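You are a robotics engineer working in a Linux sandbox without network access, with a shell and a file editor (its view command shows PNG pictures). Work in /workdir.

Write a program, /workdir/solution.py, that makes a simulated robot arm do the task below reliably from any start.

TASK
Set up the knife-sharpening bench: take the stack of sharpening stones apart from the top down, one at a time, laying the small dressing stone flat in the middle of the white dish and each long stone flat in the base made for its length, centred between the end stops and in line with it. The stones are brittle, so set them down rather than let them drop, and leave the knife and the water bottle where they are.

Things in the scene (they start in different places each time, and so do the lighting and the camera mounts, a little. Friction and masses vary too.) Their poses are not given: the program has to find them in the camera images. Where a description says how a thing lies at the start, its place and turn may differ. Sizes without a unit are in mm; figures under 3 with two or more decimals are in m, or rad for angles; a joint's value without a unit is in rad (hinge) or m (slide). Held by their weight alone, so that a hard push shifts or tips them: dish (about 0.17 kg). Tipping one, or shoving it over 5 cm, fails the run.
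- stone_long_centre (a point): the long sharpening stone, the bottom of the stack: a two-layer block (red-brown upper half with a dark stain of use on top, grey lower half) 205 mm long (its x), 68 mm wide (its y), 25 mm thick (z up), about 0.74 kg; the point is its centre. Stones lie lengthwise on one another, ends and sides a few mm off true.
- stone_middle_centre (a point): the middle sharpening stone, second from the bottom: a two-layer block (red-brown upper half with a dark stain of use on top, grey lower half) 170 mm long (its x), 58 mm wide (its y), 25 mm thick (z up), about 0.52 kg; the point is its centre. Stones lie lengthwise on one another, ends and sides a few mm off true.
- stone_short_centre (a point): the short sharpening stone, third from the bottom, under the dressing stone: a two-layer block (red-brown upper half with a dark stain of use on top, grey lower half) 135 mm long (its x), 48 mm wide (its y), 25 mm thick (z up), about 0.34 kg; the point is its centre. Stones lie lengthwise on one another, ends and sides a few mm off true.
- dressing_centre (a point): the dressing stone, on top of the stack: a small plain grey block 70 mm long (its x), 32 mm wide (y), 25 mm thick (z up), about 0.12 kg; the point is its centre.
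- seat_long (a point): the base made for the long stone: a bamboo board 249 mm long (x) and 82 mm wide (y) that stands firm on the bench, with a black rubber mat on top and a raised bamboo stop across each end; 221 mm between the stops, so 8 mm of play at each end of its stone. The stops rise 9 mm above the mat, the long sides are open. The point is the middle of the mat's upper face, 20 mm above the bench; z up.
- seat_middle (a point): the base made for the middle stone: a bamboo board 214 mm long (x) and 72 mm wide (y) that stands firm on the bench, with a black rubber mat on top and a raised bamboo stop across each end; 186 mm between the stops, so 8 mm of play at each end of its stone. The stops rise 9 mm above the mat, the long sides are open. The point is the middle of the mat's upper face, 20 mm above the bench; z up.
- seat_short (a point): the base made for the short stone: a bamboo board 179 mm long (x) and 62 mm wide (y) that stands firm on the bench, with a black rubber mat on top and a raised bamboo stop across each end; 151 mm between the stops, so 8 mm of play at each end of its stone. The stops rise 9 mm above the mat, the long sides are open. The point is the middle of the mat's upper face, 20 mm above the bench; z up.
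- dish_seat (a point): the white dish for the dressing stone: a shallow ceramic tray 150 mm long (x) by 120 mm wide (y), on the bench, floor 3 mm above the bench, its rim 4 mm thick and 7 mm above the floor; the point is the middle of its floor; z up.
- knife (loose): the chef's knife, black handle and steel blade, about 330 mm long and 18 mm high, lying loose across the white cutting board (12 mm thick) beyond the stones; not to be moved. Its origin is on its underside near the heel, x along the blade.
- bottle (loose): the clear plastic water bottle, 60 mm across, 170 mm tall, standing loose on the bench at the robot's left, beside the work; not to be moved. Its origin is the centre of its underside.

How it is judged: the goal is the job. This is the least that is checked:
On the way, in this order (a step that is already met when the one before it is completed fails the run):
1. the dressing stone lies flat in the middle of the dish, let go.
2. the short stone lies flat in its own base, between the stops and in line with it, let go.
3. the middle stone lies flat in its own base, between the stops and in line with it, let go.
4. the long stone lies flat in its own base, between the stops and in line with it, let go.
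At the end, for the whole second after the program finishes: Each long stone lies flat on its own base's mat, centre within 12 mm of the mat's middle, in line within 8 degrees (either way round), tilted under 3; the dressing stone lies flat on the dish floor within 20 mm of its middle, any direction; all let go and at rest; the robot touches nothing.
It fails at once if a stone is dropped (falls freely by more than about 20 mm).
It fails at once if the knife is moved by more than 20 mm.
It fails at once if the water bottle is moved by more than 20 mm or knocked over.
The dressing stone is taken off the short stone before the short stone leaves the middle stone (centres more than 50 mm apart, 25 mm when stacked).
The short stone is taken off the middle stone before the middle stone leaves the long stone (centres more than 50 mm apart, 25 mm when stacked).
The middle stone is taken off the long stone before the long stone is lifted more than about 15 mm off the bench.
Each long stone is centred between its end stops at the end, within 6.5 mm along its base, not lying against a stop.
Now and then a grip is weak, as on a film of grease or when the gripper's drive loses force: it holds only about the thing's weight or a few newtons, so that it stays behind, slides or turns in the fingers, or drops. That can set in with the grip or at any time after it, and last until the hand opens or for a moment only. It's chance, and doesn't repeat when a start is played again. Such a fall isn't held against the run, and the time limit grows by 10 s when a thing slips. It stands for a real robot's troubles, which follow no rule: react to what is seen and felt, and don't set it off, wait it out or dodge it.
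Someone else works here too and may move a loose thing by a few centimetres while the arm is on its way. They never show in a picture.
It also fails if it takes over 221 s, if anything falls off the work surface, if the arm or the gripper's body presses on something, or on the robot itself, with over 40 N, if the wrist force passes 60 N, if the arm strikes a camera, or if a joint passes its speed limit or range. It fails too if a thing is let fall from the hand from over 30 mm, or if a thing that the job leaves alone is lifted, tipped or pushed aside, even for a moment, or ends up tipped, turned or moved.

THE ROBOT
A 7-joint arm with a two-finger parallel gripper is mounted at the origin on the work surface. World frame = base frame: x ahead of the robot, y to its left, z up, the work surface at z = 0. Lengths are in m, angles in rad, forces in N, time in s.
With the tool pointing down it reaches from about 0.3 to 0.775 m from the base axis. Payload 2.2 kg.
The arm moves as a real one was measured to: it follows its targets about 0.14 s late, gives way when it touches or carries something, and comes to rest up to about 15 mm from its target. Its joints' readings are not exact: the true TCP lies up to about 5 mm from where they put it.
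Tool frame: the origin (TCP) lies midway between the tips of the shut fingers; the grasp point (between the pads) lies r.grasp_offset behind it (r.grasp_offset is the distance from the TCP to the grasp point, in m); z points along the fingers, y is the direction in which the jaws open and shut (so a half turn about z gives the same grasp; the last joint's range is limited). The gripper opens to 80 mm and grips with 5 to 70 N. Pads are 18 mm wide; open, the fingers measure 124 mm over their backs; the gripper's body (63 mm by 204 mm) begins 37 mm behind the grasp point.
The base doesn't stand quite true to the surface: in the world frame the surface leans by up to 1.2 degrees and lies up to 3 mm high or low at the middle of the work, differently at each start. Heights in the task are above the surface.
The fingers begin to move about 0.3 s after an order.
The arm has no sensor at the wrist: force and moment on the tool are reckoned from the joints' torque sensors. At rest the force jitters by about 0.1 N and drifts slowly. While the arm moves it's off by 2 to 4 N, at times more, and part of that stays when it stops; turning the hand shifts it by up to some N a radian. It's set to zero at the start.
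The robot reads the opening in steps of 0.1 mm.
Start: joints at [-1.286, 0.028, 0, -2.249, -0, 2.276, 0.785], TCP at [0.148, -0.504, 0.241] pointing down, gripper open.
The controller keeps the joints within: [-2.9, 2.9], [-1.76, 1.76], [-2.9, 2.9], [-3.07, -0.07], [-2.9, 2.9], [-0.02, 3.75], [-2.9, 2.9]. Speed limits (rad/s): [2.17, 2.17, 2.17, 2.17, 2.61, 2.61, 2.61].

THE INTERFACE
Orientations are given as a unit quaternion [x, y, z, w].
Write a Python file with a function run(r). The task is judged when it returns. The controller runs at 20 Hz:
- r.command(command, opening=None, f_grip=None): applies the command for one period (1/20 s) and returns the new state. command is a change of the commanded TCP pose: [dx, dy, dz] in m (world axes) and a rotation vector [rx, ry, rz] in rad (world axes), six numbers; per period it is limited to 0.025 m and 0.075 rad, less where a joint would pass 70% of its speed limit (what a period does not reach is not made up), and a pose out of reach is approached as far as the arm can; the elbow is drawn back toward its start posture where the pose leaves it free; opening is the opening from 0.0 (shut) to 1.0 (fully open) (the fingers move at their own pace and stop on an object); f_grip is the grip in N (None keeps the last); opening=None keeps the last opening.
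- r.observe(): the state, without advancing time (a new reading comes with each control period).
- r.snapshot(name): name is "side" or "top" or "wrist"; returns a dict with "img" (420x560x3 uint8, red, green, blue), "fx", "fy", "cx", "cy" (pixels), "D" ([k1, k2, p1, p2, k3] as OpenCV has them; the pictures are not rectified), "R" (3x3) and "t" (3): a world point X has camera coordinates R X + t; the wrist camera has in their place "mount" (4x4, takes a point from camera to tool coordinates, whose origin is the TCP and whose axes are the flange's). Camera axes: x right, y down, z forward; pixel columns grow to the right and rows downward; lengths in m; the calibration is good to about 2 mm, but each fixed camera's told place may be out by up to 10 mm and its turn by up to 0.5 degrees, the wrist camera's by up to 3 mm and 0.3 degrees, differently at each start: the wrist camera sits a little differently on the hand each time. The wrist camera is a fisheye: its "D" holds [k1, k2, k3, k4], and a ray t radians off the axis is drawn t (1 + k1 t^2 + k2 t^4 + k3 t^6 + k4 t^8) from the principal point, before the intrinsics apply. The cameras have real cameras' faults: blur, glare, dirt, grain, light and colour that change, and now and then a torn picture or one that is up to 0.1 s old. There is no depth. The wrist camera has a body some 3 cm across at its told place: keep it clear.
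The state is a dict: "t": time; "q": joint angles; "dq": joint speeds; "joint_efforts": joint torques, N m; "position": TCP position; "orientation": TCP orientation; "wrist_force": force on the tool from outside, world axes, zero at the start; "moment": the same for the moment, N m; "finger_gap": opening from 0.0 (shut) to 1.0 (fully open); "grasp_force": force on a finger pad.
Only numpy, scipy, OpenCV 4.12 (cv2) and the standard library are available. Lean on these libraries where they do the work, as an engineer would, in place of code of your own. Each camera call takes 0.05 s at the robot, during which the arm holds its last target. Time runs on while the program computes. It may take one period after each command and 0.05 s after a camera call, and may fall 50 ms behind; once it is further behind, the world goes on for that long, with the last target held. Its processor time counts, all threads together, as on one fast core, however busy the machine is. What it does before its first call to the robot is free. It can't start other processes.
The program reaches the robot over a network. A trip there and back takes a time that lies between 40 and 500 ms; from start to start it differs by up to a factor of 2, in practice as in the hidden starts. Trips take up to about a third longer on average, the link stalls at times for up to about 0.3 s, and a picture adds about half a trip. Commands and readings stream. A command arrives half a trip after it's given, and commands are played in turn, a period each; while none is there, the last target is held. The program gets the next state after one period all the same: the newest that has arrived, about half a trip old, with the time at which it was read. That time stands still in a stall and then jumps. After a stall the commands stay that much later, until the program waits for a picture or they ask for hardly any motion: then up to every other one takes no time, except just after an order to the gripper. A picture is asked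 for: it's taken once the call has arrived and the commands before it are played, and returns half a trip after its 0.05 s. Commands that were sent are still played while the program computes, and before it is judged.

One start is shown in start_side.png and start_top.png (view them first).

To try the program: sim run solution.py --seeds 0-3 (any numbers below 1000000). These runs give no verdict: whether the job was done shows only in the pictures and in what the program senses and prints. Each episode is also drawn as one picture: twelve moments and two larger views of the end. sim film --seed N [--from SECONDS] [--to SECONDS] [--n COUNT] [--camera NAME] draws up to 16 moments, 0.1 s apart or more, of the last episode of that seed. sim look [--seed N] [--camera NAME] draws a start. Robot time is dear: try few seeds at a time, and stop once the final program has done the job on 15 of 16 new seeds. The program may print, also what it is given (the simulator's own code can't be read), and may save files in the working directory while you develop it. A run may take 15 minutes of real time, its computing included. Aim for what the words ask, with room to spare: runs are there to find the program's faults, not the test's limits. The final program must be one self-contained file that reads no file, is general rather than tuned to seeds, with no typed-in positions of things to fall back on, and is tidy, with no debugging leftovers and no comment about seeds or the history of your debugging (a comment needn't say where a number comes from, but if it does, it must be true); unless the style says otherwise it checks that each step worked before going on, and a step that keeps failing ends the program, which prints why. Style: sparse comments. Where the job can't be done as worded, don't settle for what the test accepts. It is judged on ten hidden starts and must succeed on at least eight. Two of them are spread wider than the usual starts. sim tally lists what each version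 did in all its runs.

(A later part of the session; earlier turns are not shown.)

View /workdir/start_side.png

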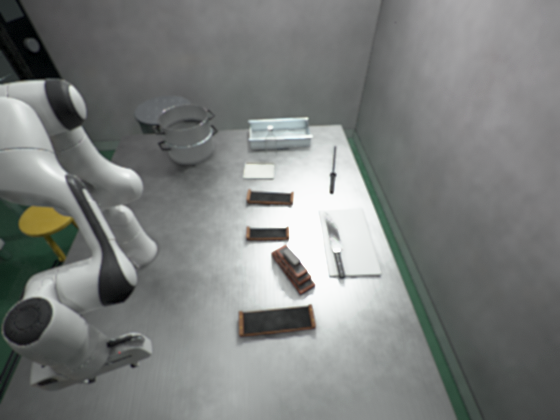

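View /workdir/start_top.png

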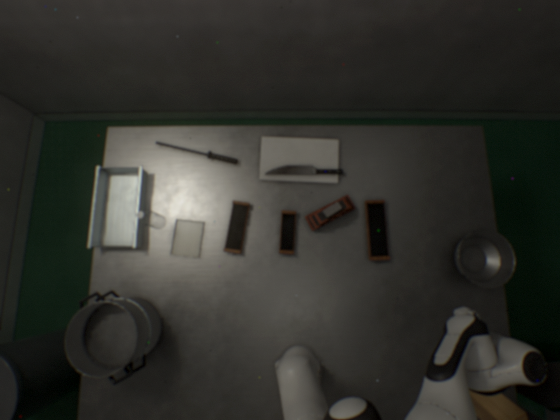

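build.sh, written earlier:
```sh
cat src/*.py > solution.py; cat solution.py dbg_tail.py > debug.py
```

```bash
cd /workdir && wc -l src/*.py && cat src/a_head.py src/b_things.py src/c_vision.py
```

```bash
cd /workdir && cat src/d_arm.py src/e_scene.py
```

```bash
cd /workdir && cat src/f_job.py; cat dbg_tail.py drop_tail.py build.sh ed.py
```

```text
   69 src/a_head.py
   57 src/b_things.py
  181 src/c_vision.py
  185 src/d_arm.py
  241 src/e_scene.py
  344 src/f_job.py
 1077 total
"""Sets up the sharpening bench: unstacks the stones into the dish and their bases.

Things are found in wrist pictures by template search and measured by fitting the
edges of box models. Poses are 4x4 matrices; a thing's origin is the middle of its underside.
"""
from itertools import product

import cv2
import numpy as np
from scipy.optimize import brentq
from scipy.spatial.transform import Rotation

cv2.setNumThreads(1)

MM = 0.001
DEG = np.pi / 180


class Failure(Exception):
    """The job cannot go on."""


# ---------------------------------------------------------------- poses

def pose(position=(0, 0, 0), rotvec=(0, 0, 0)):
    T = np.eye(4)
    T[:3, :3] = cv2.Rodrigues(np.array(rotvec, float))[0]
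    T[:3, 3] = position
    return T


def shift(x=0.0, y=0.0, z=0.0):
    return pose((x, y, z))


def turn(angle):
    return pose(rotvec=(0, 0, angle))


def apply(T, points):
    return points @ T[:3, :3].T + T[:3, 3]


def twist(A, B):
    """Translation and rotation vector, in world axes, that take A to B."""
    return np.r_[B[:3, 3] - A[:3, 3], Rotation.from_matrix(B[:3, :3] @ A[:3, :3].T).as_rotvec()]


def offset(A, B):
    """Translation and rotation vector of B in the axes of A."""
    return twist(np.eye(4), np.linalg.inv(A) @ B)


def heading(T):
    return np.arctan2(T[1, 0], T[0, 0])


def bearing(T):
    return np.arctan2(T[1, 3], T[0, 3])


def wrap(angle, period=2 * np.pi):
    return (angle + period / 2) % period - period / 2


def unit(vectors):
    return vectors / np.maximum(np.linalg.norm(vectors, axis=-1, keepdims=True), 1e-12)


# ---------------------------------------------------------------- models

PLAIN, WARM, HAND = 0, 1, 5
STONE_HEIGHT = 25 * MM
STOP_HEIGHT = 9 * MM


def block(length, width, bottom, top, colour, x=0, y=0):
    """A box as its low corner, high corner and colour class; arguments in mm."""
    corners = [x - length / 2, y - width / 2, bottom, x + length / 2, y + width / 2, top]
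    return np.r_[np.array(corners) * MM, colour]


class Thing:
    """Boxes whose edges are fitted. Warm-coloured things have a dark panel in their top face."""

    def __init__(self, name, size, blocks, panel=None, mass=0.0, floor=None):
        self.name, self.mass, self.pose = name, mass, None
        self.size, self.blocks = np.array(size) * MM, np.array(blocks)
        self.panel = None if panel is None else np.array(panel) * MM
        self.floor = self.size[2] if floor is None else floor * MM
        edges = []
        for low, high in zip(self.blocks[:, :3], self.blocks[:, 3:6]):
            for axis in np.flatnonzero(high[:2] > low[:2]):
                count = int(np.clip((high - low)[axis] / (3 * MM), 8, 36))
                for across, z in product({low[1 - axis], high[1 - axis]}, {low[2], high[2]}):
                    edge = np.tile([across, across, z, axis, 2 * axis + (across > 0)], (count, 1))
                    edge[:, axis] = np.linspace(low[axis] + 2 * MM, high[axis] - 2 * MM, count)
                    edges.append(edge)
        edges = np.vstack(edges)
        self.points, self.tangents, self.sides = edges[:, :3], np.eye(3)[np.int_(edges[:, 3])], edges[:, 4]


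def make_stone(name, length, width, mass):
    # Rounded edges make a block look a little smaller than it is.
    outline, stain = (length - 1.6, width - 1), (length - 15.2, width - 9.3)
    blocks = [block(*outline, 0, 12.5, PLAIN), block(*outline, 12.5, 25, WARM),
              block(*stain, 25.05, 25.05, PLAIN)]
    return Thing(name, (length, width, 25), blocks, stain, mass)


def make_base(name, length, width):
    mat = (length - 28, width - 8)
    blocks = [block(length - 1, width - 0.6, 0, 18, WARM), block(*mat, 18, 20, PLAIN)]
    for end in (-1, 1):
        stop = block(12.8, width - 1.2, 18, 28.6, WARM, x=end * (length / 2 - 7.3))
        shaded_face = block(0, width - 1.2, 20, 28.4, PLAIN, x=end * (length / 2 - 13.75))
        blocks += [stop, shaded_face]
    return Thing(name, (length, width, 24), blocks, mat, floor=20)


def hand_blocks(gap):
    """The gripper in tool coordinates, a little oversize."""
    fingers = [block(24, 28, -50, 2, HAND, y=side * (gap / MM / 2 + 12.5)) for side in (-1, 1)]
    return np.array([block(66, 208, -115, -56, HAND), *fingers])


# ---------------------------------------------------------------- vision

def cast(origin, rays, solids):
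    """Nearest hit of each ray, as a multiple of its length, and the colour class there."""
    depth, colour = np.full(len(rays), np.inf), np.full(len(rays), PLAIN)
    for T, blocks in solids:
        start = (origin - T[:3, 3]) @ T[:3, :3]
        inverse = 1 / (T[:3, :3].T @ rays.T + 1e-12)
        for box in blocks:
            a, b = (box[:3] - start)[:, None] * inverse, (box[3:6] - start)[:, None] * inverse
            enter, leave = np.minimum(a, b).max(0), np.maximum(a, b).min(0)
            hit = (enter <= leave) & (enter > 0) & (enter < depth)
            depth[hit], colour[hit] = enter[hit], box[6]
    return depth, colour


class View:
    """One wrist picture and the pose it was taken from."""

    def __init__(self, shot, tool, gap):
        self.tool, self.camera = tool, tool @ shot["mount"]
        self.eye = self.camera[:3, 3]
        self.K = np.array([[shot["fx"], 0, shot["cx"]], [0, shot["fy"], shot["cy"]], [0, 0, 1]])
        self.D = np.array(shot["D"], float)
        self.hand = (tool, hand_blocks(gap))
        rgb = shot["img"].astype(np.float32)
        bench = rgb[40:260:4, 100:460:4].reshape(-1, 3) + 1
        rgb /= np.median(bench / bench.mean(1, keepdims=True), axis=0) * np.median(bench)
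        self.rgb = cv2.GaussianBlur(rgb, (0, 0), 0.6)
        self.warmth = self.rgb @ np.float32([1, -0.5, -0.5])

    def project(self, points):
        local = (points - self.eye) @ self.camera[:3, :3]
        flat = local[:, :2] / np.maximum(local[:, 2:], MM)
        return cv2.fisheye.distortPoints(flat[None], self.K, self.D)[0]

    def edges(self, thing, T, solids):
        """Indices of the model's edge points that show, and which side of each is warm."""
        points = apply(T, thing.points)
        rays = points - self.eye
        reach = np.linalg.norm(rays, axis=1)
        across = unit(np.cross(rays, thing.tangents @ T[:3, :3].T))
        wide = 1.2 * reach[:, None] / self.K[0, 0]
        probes = np.vstack([rays + across * step for step in (0.1 * MM, -0.1 * MM, wide, -wide)])
        depth, colour = cast(self.eye, probes, [(T, thing.blocks), self.hand, *solids])
        depth, colour = depth.reshape(4, -1), colour.reshape(4, -1)
        polarity = colour[0] - colour[1]
        pixels = self.project(points)
        shows = (depth[:2].min(0) > 1 - 1.5 * MM / reach) & (colour < HAND).all(0)
        shows &= ((pixels > 5) & (pixels < np.array(self.warmth.shape[::-1]) - 5)).all(1)
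        shows &= rays @ self.camera[:3, 2] > 0.25 * reach
        if thing.panel is not None:
            shows &= (polarity != 0) & (polarity == colour[2] - colour[3])
        return np.flatnonzero(shows), polarity[shows]

    def match(self, thing, T, index, polarity, span):
        """Per edge point: pixels to the picture's edge, its contrast, and d(pixels)/d(pose)."""
        local, tangents = thing.points[index], thing.tangents[index]
        pixels = self.project(apply(T, local))
        slopes = np.stack([self.project(apply(T, local + step)) - pixels
                           for step in np.eye(3) * 1e-5], axis=-1) / 1e-5
        along = unit(np.einsum("nij,nj->ni", slopes, tangents))
        normal = np.c_[-along[:, 1], along[:, 0]]
        steps = np.arange(-span - 1, span + 1.01, 0.5)
        grid = pixels[:, None] + normal[:, None] * steps[:, None]
        image = self.rgb if thing.panel is None else self.warmth
        profile = np.mean([cv2.remap(image, np.float32(grid + k * along[:, None]), None, cv2.INTER_LINEAR)
                           for k in (-1, 0, 1)], axis=0)
        rise = profile[:, 2:] - profile[:, :-2]
        if thing.panel is None:
            rise = np.linalg.norm(rise, axis=2) / np.sqrt(3)
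        else:
            rise = rise * polarity[:, None]
        left, middle, right = rise[:, :-2], rise[:, 1:-1], rise[:, 2:]
        peaks = np.where((middle >= left) & (middle > right), middle, 0).clip(0)
        best = np.argmax(peaks / (peaks + 0.06) * np.exp(-(steps[2:-2] / span) ** 2), axis=1)
        pick = np.arange(len(best)), best
        bend = np.maximum(2 * middle[pick] - left[pick] - right[pick], 1e-6)
        found = steps[2:-2][best] + 0.25 * np.clip((right[pick] - left[pick]) / bend, -1, 1)
        push = np.einsum("ni,nij->nj", normal, slopes)
        return found, peaks[pick], np.c_[push, np.cross(local, push)]

    def flatten(self, points, solids):
        """The picture laid onto a grid of world points, and how well each point is seen."""
        pixels = self.project(points.reshape(-1, 3)).reshape(*points.shape[:2], 2)
        rgb = cv2.remap(self.rgb, np.float32(pixels), None, cv2.INTER_LINEAR)
        coarse = points[::3, ::3]
        rays = coarse.reshape(-1, 3) - self.eye
        clear = cast(self.eye, rays, [self.hand, *solids])[0] > 1
        clear &= unit(rays) @ self.camera[:3, 2] > 0.3
        weight = np.float32(clear * unit(rays)[:, 2] ** 6).reshape(coarse.shape[:2])
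        weight = cv2.resize(cv2.erode(weight, None), points.shape[1::-1])
        return rgb, weight * (rgb.max(2) > 0)


MIN_CONTRAST = 0.02


def fit(thing, start, views, solids, spread, prior=None, spans=(6, 4, 3, 2, 2)):
    """Refines a pose on the pictures' edges; `spread` is how far it may be from `prior`.

    Returns the pose and its support: the share of model edges on picture edges, side by side.
    """
    T, prior = start, start if prior is None else prior
    stiffness = np.diag(1 / np.square(spread))
    for number, span in enumerate(spans):
        if number % 2 == 0:
            visible = [(view, *view.edges(thing, T, solids)) for view in views]
        matches = [view.match(thing, T, index, polarity, span)
                   for view, index, polarity in visible if len(index)]
        if sum(len(m[0]) for m in matches) < 12:
            return start, 0.0
        found, contrast, jacobian = (np.concatenate(part) for part in zip(*matches))
        trust = contrast ** 2 / (contrast ** 2 + (2 * MIN_CONTRAST) ** 2)
        pull = stiffness @ offset(T, prior)
        miss = found
        for scale in (span, span / 2, span / 4, span / 4):
            weighted = jacobian.T * trust / (1 + (miss / scale) ** 2)
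            step = np.linalg.solve(weighted @ jacobian + stiffness, weighted @ found + pull)
            miss = found - jacobian @ step
        T = T @ pose(step[:3], step[3:])
    tolerance = np.maximum(1, MM * np.linalg.norm(jacobian[:, :3], axis=1))
    agrees = (np.abs(miss) < tolerance) & (contrast > MIN_CONTRAST)
    index = np.concatenate([index for _, index, _ in visible])
    # A plain thing's lower edges are often lost in its shadow.
    counted = (thing.points[index, 2] > 0) | (thing.panel is not None)
    sides = [counted & (thing.sides[index] == side) for side in range(4)]
    shares = [agrees[side].mean() for side in sides if side.sum() >= 4]
    return T, sum(shares) / max(3, len(shares))


def draw_face(thing, angle, cell, radius):
    """The thing's face seen from above: 1 on a plain face or on the frame round a panel."""
    axis = np.arange(-radius, radius + 1) * cell
    x, y = np.meshgrid(axis, axis, indexing="ij")
    u = np.abs(np.stack([x * np.cos(angle) + y * np.sin(angle), y * np.cos(angle) - x * np.sin(angle)], -1))

    def inside(size):
        return np.float32(np.clip((size[:2] / 2 - u) / cell + 0.5, 0, 1).prod(-1))

    return inside(thing.size) - (0 if thing.panel is None else inside(thing.panel)), inside(thing.size + 20 * MM)


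def orientation_field(image, floor):
    """Edge directions as doubled angles, so that the contrast's sign does not matter."""
    smooth = cv2.GaussianBlur(image, (0, 0), 0.8).reshape(*image.shape[:2], -1)
    gx, gy = np.gradient(smooth, axis=(0, 1))
    field = np.stack([(gx * gx - gy * gy).mean(2), (2 * gx * gy).mean(2)], -1)
    return field / ((gx * gx + gy * gy).mean(2, keepdims=True) + floor ** 2)


def search(thing, views, solids, level, extent, cell, angles, count):
    """Likely poses of a thing lying on the plane `level`, within `extent` of its origin."""
    radius = int(np.hypot(*thing.size[:2]) / 2 / cell) + 4
    xs, ys = (np.arange(-n - radius, n + radius + 1) * cell for n in np.int_(np.divide(extent, cell)))
    grid = apply(level, np.stack(np.meshgrid(xs, ys, [thing.size[2]], indexing="ij"), -1)[:, :, 0])
    total, weights = 0, 1e-3
    for view in views:
        rgb, weight = view.flatten(grid, solids)
        if thing.panel is None:
            feature = orientation_field(rgb, 0.015)
        else:
            feature = (rgb @ np.float32([1, -0.5, -0.5]) / (rgb.mean(2) + 0.3)).clip(0, 0.3)[..., None]
        total, weights = total + feature * weight[..., None], weights + weight[..., None]
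    feature = cv2.GaussianBlur(np.float32(total / weights), (0, 0), 0.7)
    scores = []
    for angle in angles:
        face, support = draw_face(thing, angle, cell, radius)
        if thing.panel is None:
            template = orientation_field(face, 0.2)
        else:
            template = cv2.GaussianBlur(face, (0, 0), 0.7)
            template -= support * (template.sum() / support.sum())
        pairs = zip(cv2.split(feature), cv2.split(template / np.abs(template).sum()))
        scores.append(sum(cv2.matchTemplate(image, patch, cv2.TM_CCORR) for image, patch in pairs))
    best, which = np.max(scores, axis=0), np.argmax(scores, axis=0)
    peaks = np.argwhere(best == cv2.dilate(best, np.ones((7, 7))))
    peaks = sorted(map(tuple, peaks), key=lambda peak: -best[peak])[:count]
    return [level @ shift(xs[i + radius], ys[j + radius]) @ turn(angles[which[i, j]]) for i, j in peaks]
```

```text
# ---------------------------------------------------------------- arm

PERIOD = 0.05
MAX_OPENING = 80 * MM
LINKS = [(0, 0.333, 0), (0, 0, -90), (0, 0.316, 90), (0.0825, 0, 90),
         (-0.0825, 0.384, -90), (0, 0, 90), (0.088, 0, 90)]
LINK_FRAMES = [pose(rotvec=(alpha * DEG, 0, 0)) @ shift(a, 0, d) for a, d, alpha in LINKS]
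FLANGE, HAND_LENGTH = 0.107, 0.1122
TOOL_FRAME = shift(z=FLANGE + HAND_LENGTH) @ turn(-45 * DEG)
DOWN = pose(rotvec=(np.pi, 0, 0))
# Turn of the hand from the arm's bearing that the last joint allows.
SWIVEL_RANGE = (-100 * DEG, 190 * DEG)

# The arm as a spring with dry friction in each joint; too little friction errs safely.
JOINT_STIFFNESS = np.diag([20.0, 13, 31, 42, 69, 37, 19])
FLANGE_STIFFNESS = np.diag([750.0, 750, 750, 27, 27, 27])
FRICTION = np.array([1.08, 1.45, 0.75, 1.35, 1.5, 0.47, 0.6])
FRICTION_TRAVEL = 0.0006
ELBOW_PULL = 0.05
SAG_PER_KG = 16.0
USUAL_BIAS, BIAS_RANGE = np.array([0, 0, -4.0, 0, 0, 0]), np.array([8.0, 8, 7, 4, 4, 2])


class Slipped(Exception):
    """The stone is no longer in the hand."""


class Blocked(Exception):
    """The hand has run into something, or cannot get where it should."""


def kinematics(q):
    """Tool pose, Jacobian and joint-space stiffness."""
    T, frames = np.eye(4), []
    for link, angle in zip(LINK_FRAMES, q):
        T = T @ link @ turn(angle)
        frames.append(T)
    T, frames = T @ TOOL_FRAME, np.array(frames)
    axes, origins = frames[:, :3, 2], frames[:, :3, 3]
    J, flange = (np.hstack([np.cross(axes, point - origins), axes]).T
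                 for point in (T[:3, 3], T[:3, 3] - HAND_LENGTH * T[:3, 2]))
    return T, J, JOINT_STIFFNESS + flange.T @ FLANGE_STIFFNESS @ flange


def swivel(T):
    return wrap(heading(T) - bearing(T) - 45 * DEG) + 45 * DEG


def spin_between(A, B):
    """The turn about the vertical from A to B, the way round that the last joint allows."""
    return wrap(bearing(B) - bearing(A)) + swivel(B) - swivel(A)


class Arm:
    """Leads the commanded pose ahead of the wanted one by what friction and load take up."""

    def __init__(self, robot):
        self.robot = robot
        self.state = robot.observe()
        self.q = np.array(self.state["q"])
        self.q_command = self.q.copy()
        self.q_turning = self.q.copy()
        self.plan = self.command = kinematics(self.q)[0]
        self.friction, self.trend = np.zeros(7), np.zeros(7)
        self.bias = USUAL_BIAS.copy()
        self.travelled = 0.0
        self.load = 0.0
        self.holding = None

    @property
    def tool(self):
        return pose(self.state["position"], Rotation.from_quat(self.state["orientation"]).as_rotvec())

    @property
    def gap(self):
        return self.state["finger_gap"] * MAX_OPENING

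    @property
    def force(self):
        return np.array(self.state["wrist_force"])

    @property
    def time(self):
        return self.state["t"]

    @property
    def wrench(self):
        return self.bias - [0, 0, SAG_PER_KG * self.load, 0, 0, 0]

    @property
    def lag(self):
        return self.state["position"][2] - self.plan[2, 3]

    @property
    def pressing(self):
        """Whether the hand, at rest, is being held up by something."""
        return self.lag > 2 * MM and self.force[2] + 9.81 * self.load > 4

    def receive(self, state):
        self.state = state
        moved = state["q"] - self.q_turning
        clear = np.abs(moved) > 0.0004
        self.trend[clear], self.q_turning[clear] = np.sign(moved[clear]), state["q"][clear]
        if self.holding is not None and self.gap < self.holding - 4 * MM:
            self.holding = None
            raise Slipped("it fell out of the fingers")

    def step(self, goal, **gripper):
        T, J, K = kinematics(self.q)
        compliance, elbow = np.linalg.inv(K), np.linalg.svd(J)[2][-1]
        direct = np.linalg.pinv(J) @ twist(T, goal)
        drift = -ELBOW_PULL * elbow[2] * self.q_command[2]
        sag = J.T @ self.wrench

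        def outcome(swing):
            dq = direct + elbow * swing
            sliding = np.where(np.abs(elbow) > 0.15, dq, direct)
            friction = FRICTION * np.sign(sliding)
            friction += (self.friction - friction) * np.exp(-np.abs(sliding) / FRICTION_TRAVEL)
            return dq, friction, self.q + dq + compliance @ (friction - sag) - self.q_command

        # The elbow cannot be commanded, so its swing is whatever agrees with its drift.
        swing = brentq(lambda swing: elbow @ outcome(swing)[2] - drift, -1, 1, xtol=1e-6)
        dq, self.friction, lead = outcome(swing)
        excess = max(1, np.abs(lead).max() / 0.072, np.linalg.norm(J[:3] @ lead) / 0.024,
                     np.linalg.norm(J[3:] @ lead) / 0.072)
        self.q, self.q_command, self.plan = self.q + dq, self.q_command + lead / excess, goal
        previous, self.command = self.command, kinematics(self.q_command)[0]
        self.receive(self.robot.command(twist(previous, self.command), **gripper))

    def move(self, goal, speed=0.42, limit=28.0):
        """Straight minimum-jerk move; backs off if the force grows by `limit` or passes 32 N."""
        start, force = self.plan, self.force
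        ceiling = np.inf if np.isinf(limit) else max(32, np.linalg.norm(force) + 2)
        travel, spin = goal[:3, 3] - start[:3, 3], spin_between(start, goal)
        lean = twist(start, turn(-spin) @ goal)[3:]
        length = np.linalg.norm(travel)
        self.travelled += length
        angle = max(abs(spin), abs(swivel(goal) - swivel(start)), 2 * np.linalg.norm(lean))
        duration = max(0.3, 1.875 * length / speed, np.cbrt(length / 0.05),
                       1.875 * angle / 1.3, np.cbrt(angle / 0.4))
        for u in np.linspace(0, 1, int(duration / PERIOD) + 2)[1:]:
            u = u ** 3 * (10 - 15 * u + 6 * u * u)
            T = turn(u * spin) @ pose(rotvec=u * lean) @ start
            T[:3, 3] = start[:3, 3] + u * travel
            self.step(T)
            if np.linalg.norm(self.force - force) > limit or np.linalg.norm(self.force) > ceiling:
                self.move(shift(z=20 * MM) @ self.tool, limit=np.inf)
                raise Blocked("the hand ran into something")

    def hold(self, duration):
        for _ in range(round(duration / PERIOD)):
            self.step(self.plan)

    def resync(self):
        """At rest and touching nothing: puts the tracking error down to the bias wrench."""
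        T, J, K = kinematics(self.q)
        self.plan = self.tool
        self.q = self.q + np.linalg.pinv(J) @ twist(T, self.plan)
        torque = K @ (self.q_command - self.q) + J.T @ self.wrench
        sliding = self.friction * self.trend > 0.8 * FRICTION
        friction = np.where(sliding, self.friction, np.clip(torque, -FRICTION, FRICTION))
        # After a long move much of the error is overshoot, which will not repeat.
        gain, self.travelled = 0.5 if self.travelled > 0.06 else 0.85, 0.0
        bias = self.bias + gain * np.linalg.lstsq(J.T, friction - torque, rcond=None)[0]
        bias = np.clip(bias, USUAL_BIAS - BIAS_RANGE, USUAL_BIAS + BIAS_RANGE)
        self.friction = np.clip(torque + J.T @ (bias - self.bias), -FRICTION, FRICTION)
        self.bias = bias

    def snapshot(self):
        self.hold(0.35)
        shot = self.robot.snapshot("wrist")
        self.receive(self.robot.observe())
        return shot

    def set_fingers(self, gap, force=None):
        self.step(self.plan, opening=min(gap / MAX_OPENING, 1.0), f_grip=force)

    def wait_for_fingers(self, done):
        until = self.time + 3.0
        while not done() and self.time < until:
            self.step(self.plan)
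        return done()


# ---------------------------------------------------------------- scene

def spread(along, across, height, roll, pitch, yaw):
    """Standard deviations of a pose, given in mm and degrees."""
    return np.r_[np.array([along, across, height]) * MM, np.array([roll, pitch, yaw]) * DEG]


FREE = spread(20, 20, 15, 10, 10, 10)
LEVEL = spread(20, 20, 2, 0.1, 0.1, 10)
ON_PLANE = spread(20, 20, 0.2, 0.05, 0.05, 10)
KNOWN = spread(4, 3, 3, 0.05, 0.05, 0.15)
ALL_ANGLES = np.arange(-90, 90, 5) * DEG
NEAR_ANGLES = np.arange(-30, 31, 3) * DEG
SURE, LIKELY = 0.8, 0.6


def best_of(results):
    """The (pose, support) pair with most support."""
    return max(results, key=lambda result: result[1], default=(None, 0.0))


def tilt(T, reference):
    return np.arccos(np.clip(T[:3, 2] @ reference[:3, 2], -1, 1))


def distance(A, B):
    return np.linalg.norm(A[:2, 3] - B[:2, 3])


def overlaps(A, size_a, B, size_b):
    """Whether two rectangles meet, seen from above."""
    a, b = ((tuple(T[:2, 3] / MM), tuple(np.array(size[:2]) / MM), heading(T) / DEG)
            for T, size in ((A, size_a), (B, size_b)))
    return cv2.rotatedRectangleIntersection(a, b)[0] != cv2.INTERSECT_NONE


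def top_of(thing):
    return apply(thing.pose, thing.points)[:, 2].max()


class Scene:
    """What is known of the bench: its plane, the stones (top first) and their homes."""

    def __init__(self):
        self.stones = [Thing("dressing stone", (70, 32, 25), [block(69, 31, 0, 24.5, PLAIN)], mass=0.12),
                       make_stone("short stone", 135, 48, 0.34),
                       make_stone("middle stone", 170, 58, 0.52),
                       make_stone("long stone", 205, 68, 0.74)]
        self.dish = Thing("dish", (150, 120, 10), [block(149, 119, 0, 10, PLAIN)], floor=3)
        self.bases = [make_base("short base", 179, 62), make_base("middle base", 214, 72),
                      make_base("long base", 249, 82)]
        self.home = dict(zip(self.stones, [self.dish, *self.bases]))
        self.plane = np.eye(4)

    def others(self, *skipped):
        return [thing for thing in [*self.stones, self.dish, *self.bases]
                if thing not in skipped and thing.pose is not None]

    def solids(self, near, *skipped):
        return [(thing.pose, thing.blocks) for thing in self.others(self.dish, *skipped)
                if distance(thing.pose, near) < 0.25]

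    def seat(self, stone):
        home = self.home[stone]
        return home.pose @ shift(z=home.floor)

    def height(self, T):
        return offset(self.plane, T)[2]

    def laid_level(self, T, height=None):
        """The pose made parallel to the bench, at its own or the given height above it."""
        local = np.linalg.inv(self.plane) @ T
        z = local[2, 3] if height is None else height
        return self.plane @ shift(local[0, 3], local[1, 3], z) @ turn(heading(local))

    def surfaces(self, stone, T, size):
        """Heights of the bench and of whatever else could bear a stone within a rectangle."""
        return [0.0] + [self.height(thing.pose) + thing.floor for thing in self.others(stone)
                        if overlaps(T, size, thing.pose, thing.size)]

    def refine(self, thing, start, views, spread, **options):
        return fit(thing, start, views, self.solids(start, thing), spread, **options)

    def survey(self, views):
        """Finds everything in pictures from high up; returns the first thing it misses."""
        for thing in self.others():
            thing.pose = None
        x, y, _ = np.mean([view.eye for view in views], axis=0)
        heights = {**dict.fromkeys(self.bases, 0), self.stones[1]: 2 * STONE_HEIGHT, self.dish: 0}
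        for thing, height in heights.items():
            firm = thing in self.bases
            freedom = spread(20, 20, 4, 0.6, 0.6, 10) if firm else ON_PLANE
            level = self.plane @ shift(x + 0.03, y, height)
            results = []
            for rank, guess in enumerate(search(thing, views, [], level, (0.3, 0.64), 4 * MM, ALL_ANGLES, 6)):
                if all(distance(guess, other.pose) > 0.07 for other in self.others()):
                    nearest = sorted(views, key=lambda view: distance(view.camera, guess))[:2]
                    # A loose thing may have been moved between two pictures.
                    for chosen in [nearest] if firm else [[view] for view in nearest]:
                        T, support = self.refine(thing, guess, chosen, freedom, spans=(4, 3, 2))
                        results.append((T, support - 0.05 * rank))
            T, support = best_of(results)
            if support < 0.5:
                return thing
            thing.pose = T
            if thing is self.bases[-1]:
                self.fit_plane()
        short = self.stones[1].pose
        for number, stone in enumerate(self.stones):
            stone.pose = short @ shift(z=(1 - number) * STONE_HEIGHT)
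        return None

    def fit_plane(self):
        """Least squares for z = a x + b y + c from the bases' heights and normals."""
        rows, values = [np.array([1, 0, 0]) / 0.012, np.array([0, 1, 0]) / 0.012], [0, 0]
        for base in self.bases:
            (x, y, z), normal = base.pose[:3, 3], base.pose[:3, 2]
            rows += [np.array([x, y, 1]) / 0.002, np.array([1, 0, 0]) / 0.012, np.array([0, 1, 0]) / 0.012]
            values += [z / 0.002, -normal[0] / 0.012, -normal[1] / 0.012]
        a, b, c = np.linalg.lstsq(np.array(rows), np.array(values), rcond=None)[0]
        self.plane = pose((0, 0, c), (b, -a, 0))
        for base in self.bases:
            base.pose = self.laid_level(base.pose, self.height(base.pose) / 2)

    def find_level(self, thing, view, level, reach=0.06):
        """Best pose, and its support, for a thing lying flat near `level`."""
        covers = [solid for solid in self.solids(level, thing) if solid[0][2, 3] > level[2, 3] + 10 * MM]
        guesses = search(thing, [view], covers, level, (reach, reach), 2 * MM, NEAR_ANGLES, 3)
        return best_of(self.refine_level(thing, guess, view) for guess in guesses)

    def refine_level(self, thing, guess, view):
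        """Tries a few heights along the line of sight; a free height would settle on wrong edges."""
        ray = guess[:3, 3] - view.eye
        results = []
        for dz in (0, -3 * MM, 3 * MM):
            T, support = self.refine(thing, shift(*(ray * dz / ray[2])) @ guess, [view], ON_PLANE, spans=(4, 3, 2))
            results.append((T, support - 0.03 * (dz != 0)))
            if not 0.4 < results[0][1] < 0.9:
                break
        return best_of(results)

    def track(self, stone, view):
        """Refines the pose of a stone that lies about where it is thought to; returns the support."""
        freedom = FREE if tilt(stone.pose, self.plane) > 2 * DEG else LEVEL
        T, support = self.refine(stone, stone.pose, [view], ON_PLANE if stone.panel is None else freedom)
        if support > (SURE if stone.panel is None else LIKELY):
            stone.pose = T
        return support

    def update_home(self, stone, view):
        home = self.home[stone]
        if home is self.dish:
            T, support = self.find_level(home, view, self.laid_level(home.pose, 0))
        else:
            # A base stands firm: a fit far from its known place has caught the stone's edges.
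            results = [self.refine(home, home.pose, [view], KNOWN, spans=spans)
                       for spans in ((3, 2, 2), (8, 5, 3, 2))]
            T, support = best_of((T, support - 20 * np.linalg.norm(offset(home.pose, T)[:3]))
                                 for T, support in results
                                 if distance(T, home.pose) < 10 * MM and abs(self.height(T)) < 8 * MM)
        if support > 0.5:
            home.pose = T
        return support > 0.5

    def update_stack(self, stack, view):
        """Measures stones that lie on one another (top first) and may have been moved."""
        before = {stone: stone.pose for stone in stack}
        top, *layers = stack if stack[0].panel is None else [None, *stack]
        for stone in stack:
            stone.pose = None
        T, support = self.find_level(layers[0], view, before[layers[0]])
        motion = T @ np.linalg.inv(before[layers[0]]) if support > 0.45 else np.eye(4)
        for stone in stack:
            stone.pose = motion @ before[stone]
        supports = {}
        if top is not None:
            T, supports[top] = self.find_level(top, view, layers[0].pose @ shift(z=STONE_HEIGHT), 0.05)
            if supports[top] > LIKELY:
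                top.pose = T
        for stone in layers:
            T, supports[stone] = best_of(self.refine(stone, self.laid_level(start), [view], LEVEL)
                                         for start in (stone.pose, before[stone]))
            if supports[stone] > LIKELY:
                stone.pose = T
        if top is not None:
            resting = self.laid_level(top.pose, self.height(layers[0].pose) + STONE_HEIGHT)
            top.pose = self.refine(top, resting, [view], ON_PLANE, spans=(3, 2))[0]
        return supports[stack[0]] > 0.7

    def update_single(self, stone, view):
        """Measures a stone that is off the stack and has not been lost."""
        if stone.panel is not None:
            return self.track(stone, view) > SURE
        level = self.laid_level(stone.pose, max(self.surfaces(stone, stone.pose, (MM, MM))))
        T, support = self.find_level(stone, view, level)
        if support > LIKELY:
            stone.pose = T
        return support > LIKELY

    def find_lost(self, stone, view, near, reach):
        """Looks for a stone that may lie on anything, perhaps aslant."""
        results = []
        for height in {round(height, 2) for height in self.surfaces(stone, near, (2 * reach, 2 * reach))}:
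            level = self.laid_level(near, height)
            for guess in search(stone, [view], [], level, (reach, reach), 3 * MM, ALL_ANGLES, 3):
                ground = max(self.surfaces(stone, guess, (MM, MM)))
                if stone.panel is None:
                    if abs(height - ground) < 15 * MM:
                        results.append(self.refine_level(stone, self.laid_level(guess, ground), view))
                    continue
                T, support = self.refine(stone, guess, [view], FREE, spans=(8, 6, 4, 3, 2, 2))
                if tilt(T, self.plane) < 3 * DEG:
                    T, support = self.refine(stone, self.laid_level(T), [view], LEVEL, spans=(3, 2))
                lowest = apply(np.linalg.inv(self.plane) @ T, stone.points)[:, 2].min()
                borne = lowest < max(self.surfaces(stone, T, stone.size)) + STOP_HEIGHT + 3 * MM
                if borne and lowest > -8 * MM and self.height(T) > ground - 10 * MM:
                    results.append((T, support))
        T, support = best_of(results)
        if support > 0.7:
            stone.pose = T
        return support > 0.7

    def misplacement(self, stone):
        """Offset of a stone from its seat, either way round."""
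        error = offset(self.seat(stone), stone.pose)
        if abs(error[5]) > np.pi / 2:
            error = offset(self.seat(stone), stone.pose @ turn(np.pi))
        return error

    def is_home(self, stone, slack):
        error = np.abs(self.misplacement(stone))
        if self.home[stone] is self.dish:
            return np.hypot(*error[:2]) < 11 * MM + 2 * slack and error[2] < 15 * MM
        flat = tilt(stone.pose, self.seat(stone)) < 2 * DEG and error[2] < 7 * MM
        return flat and error[0] < 3.5 * MM + slack and error[1] < 5 * MM + slack and error[5] < 4 * DEG

    def at_row_end(self, T):
        ys = [thing.pose[1, 3] for thing in self.others()]
        return not min(ys) + 0.08 < T[1, 3] < max(ys) - 0.08
```

```text
# ---------------------------------------------------------------- job

TIP_HEIGHT = 8 * MM
CAMERA_AHEAD = 70 * MM
GRIP_FORCE = 60.0
ATTEMPTS = 6
TIME_LIMIT = 221.0
# Camera stations (x, y, yaw); the second sweep is made only if the first misses something.
SWEEPS = [[(0.36, -0.32, -0.3), (0.40, 0.0, 0.0), (0.36, 0.32, 0.3)],
          [(0.46, 0.18, 0.0), (0.46, -0.18, 0.0)]]
SWEEP_HEIGHT = 0.28
# From this height the gripper's body passes over the bottle.
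OVER_BOTTLE = 0.135


def raised(T, height):
    return shift(z=height) @ T


def at_height(T, z):
    return raised(T, z - T[2, 3])


def effort(start, goal):
    """How far the hand must swivel, with the ends of the last joint's range ruled out."""
    return abs(swivel(goal) - swivel(start)) + 100 * (not SWIVEL_RANGE[0] < swivel(goal) < SWIVEL_RANGE[1])


def opening_for(stone):
    return min(stone.size[1] + 30 * MM, MAX_OPENING)


class Job:
    def __init__(self, robot):
        self.arm, self.scene = Arm(robot), Scene()
        self.stack = list(self.scene.stones)
        self.pivot = shift(z=-robot.grasp_offset)
        # The held stone in tool coordinates, as picked up and as last seen.
        self.first_grip = self.grip = None
        # Where the camera, being slightly off its told place, sees the middle of the jaws.
        self.jaw_middle = 0.0

    @property
    def time_left(self):
        return TIME_LIMIT - self.arm.time

    def look(self, touching=False):
        shot = self.arm.snapshot()
        if not (touching or self.arm.pressing):
            self.arm.resync()
        return View(shot, self.arm.tool, self.arm.gap)

    def survey(self):
        views = []
        for stations in SWEEPS:
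            for x, y, yaw in stations:
                self.arm.move(shift(x, y, SWEEP_HEIGHT) @ turn(yaw) @ DOWN)
                views.append(self.look())
            missing = self.scene.survey(views)
            if missing is None:
                return
        raise Failure(f"the {missing.name} was not found")

    def grasp_pose(self, stone):
        """Across the stone's middle, following only part of any steep slant."""
        scene = self.scene
        middle = stone.pose @ shift(z=STONE_HEIGHT / 2)
        level = scene.laid_level(middle)
        slant = np.clip(offset(level, middle)[3:5], [-8 * DEG, -20 * DEG], [8 * DEG, 20 * DEG])
        middle = level @ pose(rotvec=(*slant, 0))
        tips = TIP_HEIGHT
        for thing in scene.others(stone):
            if overlaps(level, (22 * MM, opening_for(stone) + 28 * MM), thing.pose, thing.size):
                tips = max(tips, thing.pose[2, 3] + thing.floor + 4 * MM - stone.pose[2, 3])
        reach = shift(z=min(tips, 15 * MM) - STONE_HEIGHT / 2) @ DOWN @ shift(y=-self.jaw_middle)
        options = [middle @ turn(angle) @ reach for angle in (0, np.pi)]
        return min(options, key=lambda T: effort(self.arm.plan, T))

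    def view_from_above(self, stone, height):
        """Takes the empty hand, over everything on the bench, to where the camera faces the stone."""
        arm, scene, grasp = self.arm, self.scene, self.grasp_pose(stone)
        goal = shift(*grasp[:3, 3]) @ turn(heading(grasp)) @ shift(-CAMERA_AHEAD, 0, height) @ DOWN
        clear = max(map(top_of, scene.others())) + 15 * MM
        if scene.at_row_end(grasp) or scene.at_row_end(arm.plan):
            clear = max(clear, OVER_BOTTLE)
        if arm.plan[2, 3] < clear - 5 * MM:
            arm.move(at_height(arm.plan, clear))
        arm.move(at_height(goal, max(goal[2, 3], clear)))
        return self.look()

    def locate(self, stone, lost):
        """Measures where a stone lies now, and its home too if it lies there."""
        scene, near = self.scene, stone.pose
        found = False
        if not lost:
            view = self.view_from_above(stone, 65 * MM)
            in_stack = stone in self.stack
            found = scene.update_stack(self.stack, view) if in_stack else scene.update_single(stone, view)
        for x, y, reach in [(0, 0, 0.12), (0, 0.1, 0.12), (0, -0.1, 0.12), (0, 0, 0.2)]:
            if found:
                break
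            stone.pose = shift(x, y) @ near
            view = self.view_from_above(stone, 0.07 + reach - scene.height(stone.pose))
            if scene.find_lost(stone, view, stone.pose, reach):
                view = self.view_from_above(stone, 80 * MM)
                found = scene.find_lost(stone, view, stone.pose, 0.04)
        if not found:
            raise Failure(f"the {stone.name} was not found")
        if distance(stone.pose, scene.seat(stone)) < 0.06:
            scene.update_home(stone, view)

    def still_there(self, stone, view, wary):
        support = self.scene.track(stone, view)
        if stone.panel is not None:
            return support > LIKELY
        # The hand's shadow can hide the grey stone, but not the one it lies on.
        stack_stayed = stone not in self.stack or self.scene.track(self.stack[1], view) > 0.5
        return not wary or (stack_stayed and support > 0.5)

    def pick(self, stone, wary):
        arm, width = self.arm, stone.size[1]
        arm.set_fingers(opening_for(stone))
        play = (opening_for(stone) - width) / 2
        grasp = self.grasp_pose(stone)
        above = shift(z=TIP_HEIGHT - STONE_HEIGHT - 8 * MM)
        aside = abs(offset(grasp, arm.plan)[1]) > 15 * MM or effort(arm.plan, grasp) > 15 * DEG
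        if aside or self.scene.at_row_end(grasp):
            arm.move(at_height(grasp, arm.plan[2, 3]))
        for _ in range(5):
            arm.move(grasp @ above, speed=0.2)
            if not self.still_there(stone, self.look(), wary):
                raise Blocked("it is not where it was seen")
            grasp = self.grasp_pose(stone)
            error = np.abs(offset(grasp @ above, arm.tool))
            if error[0] < 8 * MM and error[1] < play / 3 and error[5] < 2 * DEG:
                break
        else:
            raise Blocked("the hand would not line up with it")

        force = arm.force
        arm.move(grasp, speed=0.05, limit=12)
        view = self.look(touching=True)
        if np.linalg.norm(arm.force - force) > 8 or offset(grasp, arm.tool)[2] < -6 * MM:
            raise Blocked("the fingers did not get down beside it")
        if stone.panel is not None and not self.still_there(stone, view, wary):
            raise Blocked("it moved before the fingers closed")

        arm.set_fingers(0, GRIP_FORCE)
        arm.wait_for_fingers(lambda: arm.state["grasp_force"] > 0.7 * GRIP_FORCE or arm.gap < width - 5 * MM)
        if abs(arm.gap - width) > 4 * MM:
            raise Blocked("the fingers did not close on it")
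        if stone in self.stack:
            self.stack.remove(stone)
        if offset(arm.tool @ DOWN, stone.pose)[5] ** 2 > 2:
            stone.pose = stone.pose @ turn(np.pi)
        x, _, z, _, pitch, _ = offset(arm.tool @ DOWN, stone.pose)
        self.first_grip = self.grip = DOWN @ pose((x, -self.jaw_middle, z), (0, pitch, 0))
        arm.holding, arm.load = width, stone.mass

    def lift(self, stone):
        """Lifts the stone a little; one that slides is put back for a fresh grip."""
        arm, rest = self.arm, stone.pose
        arm.move(raised(arm.plan, 20 * MM), speed=0.1)
        seen = self.measure_grip(stone, self.look())
        slide = offset(self.first_grip, self.grip)
        if not seen or slide[2] < -4 * MM or abs(slide[4]) > 5 * DEG:
            self.touch_down(stone, rest, at_height(arm.plan, arm.plan[2, 3] + rest[2, 3] - stone.pose[2, 3]))
            raise Blocked("it slid in the fingers")
        self.jaw_middle = self.grip[1, 3]

    def measure_grip(self, stone, view):
        """Updates how the stone sits in the fingers, where it may slide or swing."""
        stone.pose = view.tool @ self.grip
        if stone.panel is None:
            return True
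        results = []
        for swing, drop in [(0, 0), (0, 6), (0, 13), (7, 2), (-7, 2), (15, 2), (-15, 2), (26, 2), (-26, 2)]:
            slip = self.pivot @ pose((0, 0, drop * MM), (0, swing * DEG, 0)) @ np.linalg.inv(self.pivot)
            results.append(self.scene.refine(stone, view.tool @ slip @ self.grip, [view],
                                             spread(10, 2, 5, 0.1, 10, 0.3), spans=(8, 5, 3, 2, 2)))
            if results[-1][1] > 0.9:
                break
        T, support = best_of(results)
        if support < LIKELY:
            return False
        # A swing smaller than the fit's own error is taken to be none.
        swing = offset(view.tool @ self.first_grip, T)[4]
        if abs(swing) < 2.5 * DEG:
            T = self.scene.refine(stone, T @ pose(rotvec=(0, -swing, 0)), [view],
                                  spread(10, 2, 5, 0.02, 0.02, 0.3), spans=(4, 2))[0]
        stone.pose, self.grip = T, np.linalg.inv(view.tool) @ T
        return True

    def aim(self, stone, angle):
        """Tool pose that seats the held stone, turned by `angle`, with the hand leaning 15 degrees at most."""
        swing = offset(DOWN, self.grip)[4]
        excess = swing - np.clip(swing, -15 * DEG, 15 * DEG)
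        slanted = pose((0, 0, abs(np.sin(excess)) * stone.size[0] / 2), (0, excess, 0))
        return self.scene.seat(stone) @ turn(angle) @ slanted @ np.linalg.inv(self.grip)

    def choose_angle(self, stone):
        """The turn on its seat that needs least swivel and keeps the hand off its neighbours."""
        scene = self.scene
        in_dish = scene.home[stone] is scene.dish
        leftmost = all(thing.pose[1, 3] < scene.dish.pose[1, 3] + 0.05 for thing in scene.others(stone))
        outline = np.array([[x, y, 0] for x in (-0.03, 0.03) for y in (-0.1, 0.1)] + [[0.09, 0, 0]])

        def cost(angle):
            T = self.aim(stone, angle)
            total = effort(self.arm.plan, T)
            if in_dish:
                tall = [thing for thing in scene.others(stone) if top_of(thing) > T[2, 3] + 30 * MM]
                for margin in (0.01, 0.04, 0.08):
                    total += 4 * any(overlaps(T, np.array([0.063, 0.204]) + margin, thing.pose, thing.size)
                                     for thing in tall)
                # The bottle stands to the left of the work.
                total += 80 * leftmost * (apply(T, outline)[:, 1].max() - T[1, 3])
            return total

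        return min(np.arange(0, 360, 15 if in_dish else 180) * DEG, key=cost)

    def carry(self, stone, goal):
        """Takes the stone above `goal`, just clear of what lies on the way."""
        arm, start = self.arm, self.arm.plan
        path = [shift(*(start + u * (goal - start))[:3, 3]) @ turn(heading(start) + u * spin_between(start, goal))
                for u in np.linspace(0, 1, 25)]
        hanging = start[2, 3] - apply(start @ self.grip, stone.points)[:, 2].min()
        clear = max(start[2, 3], goal[2, 3])
        for thing in self.scene.others(stone):
            for size, above in ((stone.size + 40 * MM, hanging + 18 * MM), ((0.2, 0.24), -25 * MM)):
                if any(overlaps(T, size, thing.pose, thing.size) for T in path):
                    clear = max(clear, top_of(thing) + above)
        if clear > start[2, 3] + 2 * MM:
            arm.move(at_height(start, clear), speed=0.2)
        arm.move(at_height(goal, clear))

    def place(self, stone):
        arm, scene = self.arm, self.scene
        in_dish = scene.home[stone] is scene.dish
        hover = 40 * MM if in_dish else STOP_HEIGHT + 9 * MM
        for _ in range(3):
            angle = self.choose_angle(stone)
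            goal = self.aim(stone, angle)
            self.carry(stone, raised(goal, hover))
            view = self.look()
            self.measure_grip(stone, view)
            if in_dish:
                scene.update_home(stone, view)
            if distance(goal, self.aim(stone, angle)) < 10 * MM:
                break

        # Down in stages: over the stops or the rim, then between them.
        low, tolerance = (15 * MM, 6 * MM) if in_dish else (7 * MM, np.array([1.5, 2.5]) * MM)
        height, early = hover, 0.0
        for _ in range(6):
            arm.move(raised(self.aim(stone, angle), early + height), speed=0.12, limit=15)
            view = self.look()
            self.measure_grip(stone, view)
            scene.update_home(stone, view)
            error = np.abs(offset(self.aim(stone, angle), arm.tool))
            if arm.pressing:
                early = arm.tool[2, 3] - self.aim(stone, angle)[2, 3]
            if (height == low or arm.pressing) and (error[:2] < tolerance).all():
                break
            if in_dish or arm.pressing or (error[0] < 4 * MM and error[4] < 2 * DEG):
                height = low
        self.touch_down(stone, scene.seat(stone), raised(self.aim(stone, angle), early))

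    def touch_down(self, stone, rest, goal):
        """Lowers the stone, past `goal` if need be, until it is borne; only then lets go."""
        arm, force = self.arm, self.arm.force[2]
        for depth in np.arange(4, 45, 4) * MM:
            arm.move(raised(goal, -depth), speed=0.035)
            view = self.look(touching=True)
            stone.pose, push = arm.tool @ self.grip, arm.force[2] - force
            if (arm.lag > 2.5 * MM and (push > 2 or arm.pressing)) or push > 12:
                break
            # In a weak grip the fingers slide on down a stone that has already landed.
            if depth > 6 * MM and stone.panel is not None and self.measure_grip(stone, view):
                if offset(rest, stone.pose)[2] < 3 * MM:
                    break
        else:
            raise Failure(f"the {stone.name} found nothing to rest on")
        stone.pose = self.scene.laid_level(stone.pose, self.scene.height(rest))
        self.let_go(stone)

    def let_go(self, stone):
        arm = self.arm
        arm.holding, arm.load = None, 0.0
        arm.set_fingers(opening_for(stone))
        arm.wait_for_fingers(lambda: arm.gap > stone.size[1] + 8 * MM)
        if arm.gap < stone.size[1] + MM:
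            raise Failure("the fingers did not open")
        arm.move(arm.plan @ shift(z=-40 * MM), speed=0.15, limit=np.inf)

    def put_away(self, stone, slack=0.0):
        """Handles a stone until it is seen to lie in its place."""
        arm, scene = self.arm, self.scene
        lost = False
        for attempt in range(ATTEMPTS + 1):
            try:
                if arm.holding is None:
                    self.locate(stone, lost)
                    lost = False
                    # Nudging a stone that is nearly right is not worth the last of the time.
                    if scene.is_home(stone, 2 * MM if self.time_left < 35 * (1 + len(self.stack)) else slack):
                        return
                    if attempt == ATTEMPTS:
                        break
                    self.pick(stone, wary=attempt == 0)
                    self.lift(stone)
                self.place(stone)
            except Slipped as trouble:
                print(f"{arm.time:.0f} s, {stone.name}: {trouble}.")
                stone.pose, lost = scene.laid_level(arm.tool @ self.grip), True
                self.let_go(stone)
            except Blocked as trouble:
                print(f"{arm.time:.0f} s, {stone.name}: {trouble}.")
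                if arm.holding is None:
                    self.let_go(stone)
        raise Failure(f"the {stone.name} could not be put in its place")

    def run(self):
        self.survey()
        for stone in self.scene.stones:
            self.put_away(stone)
            if stone in self.stack:
                self.stack.remove(stone)
        # The earlier stones may have been disturbed since.
        waiting = self.scene.stones[:-1]
        while waiting and self.time_left > 35:
            stone = min(waiting, key=lambda stone: distance(stone.pose, self.arm.plan))
            waiting.remove(stone)
            self.put_away(stone, slack=MM)


def run(r):
    # OpenCV is slow on its first template match; robot time has not started yet.
    cv2.matchTemplate(np.zeros((256, 256), np.float32), np.zeros((64, 64), np.float32), cv2.TM_CCORR)
    try:
        Job(r).run()
        print("All four stones are in place.")
    except (Failure, Blocked) as reason:
        print(f"Stopped: {reason}.")


def _debug():
    import pickle,os,sys,traceback
    np.set_printoptions(linewidth=220,suppress=True,precision=1)
    G=globals();rec={'shots':[],'log':[],'job':None,'ev':[]}
    def show(T): return np.r_[T[:3,3]*1000,Rotation.from_matrix(T[:3,:3]).as_euler('ZYX',degrees=True)[::-1]]
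    def mm(e): return np.r_[e[:3]*1000,e[3:]/DEG]
    def say(*a): rec['ev'].append(' '.join(str(x) for x in (f"{rec['job'].arm.time:6.1f}",*a)))
    def wrapm(cls,name,after):
        f=getattr(cls,name)
        def g(self,*a,**k):
            o=f(self,*a,**k);after(self,o,*a,**k);return o
        setattr(cls,name,g)
    wrapm(Job,'__init__',lambda s,o,*a:rec.__setitem__('job',s))
    def poses(): return {t.name:t.pose for t in rec['job'].scene.others()}
    def snap(s,o):
        if rec['shots']: rec['shots'][-1]['poses']=poses()
        rec['shots'].append({**o,'state':s.state,'name':'wrist','fix':np.eye(4),'before':poses()})
        say('LOOK',len(rec['shots'])-1,sys._getframe(3).f_code.co_name,'tool',show(s.tool@DOWN),'err',mm(twist(s.plan,s.tool)),'F',s.force,'bias',s.bias[:3],'gap %.1f'%(s.gap*1000),'gf %.0f'%s.state['grasp_force'])
    wrapm(Arm,'snapshot',snap)
    wrapm(Arm,'step',lambda s,o,*a,**k:rec['log'].append((s.plan,s.command,s.state)))
    def ref(s,o,th,st,*a,**k):
        c=sys._getframe(2).f_code.co_name
        if c not in('survey','find_level','find_lost','<listcomp>','<genexpr>'): say('    fit',c,th.name,show(o[0]),'d',mm(offset(st,o[0])),'%.2f'%o[1])
    wrapm(Scene,'refine',ref)
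    wrapm(Scene,'find_level',lambda s,o,th,*a,**k:say('    find',th.name,show(o[0]),'%.2f'%o[1]))
    wrapm(Scene,'find_lost',lambda s,o,th,*a,**k:say('    loose',th.name,o,show(th.pose)))
    wrapm(Scene,'survey',lambda s,o,*a:say('survey',o,show(s.plane),*['\n   '+t.name+str(show(t.pose)) for t in s.others()]))
    wrapm(Scene,'is_home',lambda s,o,st,*a,**k:say('HOME',st.name,o,mm(s.misplacement(st))))
    wrapm(Job,'measure_grip',lambda s,o,st,*a,**k:say('  grip',o,show(DOWN@s.grip),'to seat',mm(s.scene.misplacement(st))))
    run0=G['run']
    def run(r):
        try: run0(r)
        except Exception: print(traceback.format_exc())
        finally:
            k=len([f for f in os.listdir('data') if f.startswith('run') and f.endswith('.txt')])
            while os.path.exists(f'data/run{k}.txt'): k+=1
            open(f'data/run{k}.txt','w').write('\n'.join(rec['ev'])+'\n')
            if rec['shots']: rec['shots'][-1]['poses']=poses()
            pickle.dump((rec['log'],rec['shots'],rec['job'].scene.plane),open(f'data/run{k}.pkl','wb'))
            print('log',k)
            for l in rec['ev']:
                if 'HOME' in l and ('True' in l or np.abs(np.array(l.split('[')[1].strip(']').split(),float)[:2]).max()<40): print(l)
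    G['run']=run
_debug()
def _drops(plan):
    f=Job.place
    def place(self,stone):
        k=self.scene.stones.index(stone)
        if k not in plan: return f(self,stone)
        on,dx,dy,yaw,z=plan.pop(k);sc=self.scene
        ref=[sc.dish,*sc.bases][on].pose
        opts=[ref@shift(dx*MM,dy*MM,z*MM)@turn(yaw*DEG+a)@np.linalg.inv(self.grip) for a in (0,np.pi)]
        g=min(opts,key=lambda T:effort(self.arm.plan,T))
        self.carry(stone,g);self.arm.move(g,speed=.1);self.arm.hold(.5)
        self.arm.holding=None;self.arm.set_fingers(.08);self.arm.hold(1.2)
        raise Slipped('TEST DROP')
    Job.place=place
cat src/*.py > solution.py; cat solution.py dbg_tail.py > debug.py
def sub(f,a,b):
    f='/workdir/src/'+f;s=open(f).read(); assert s.count(a)==1,(f,a,s.count(a)); open(f,'w').write(s.replace(a,b))
def between(f,a,b,new):
    f='/workdir/src/'+f;s=open(f).read(); i=s.index(a); j=s.index(b,i) if b else len(s); open(f,'w').write(s[:i]+new+s[j:])
```

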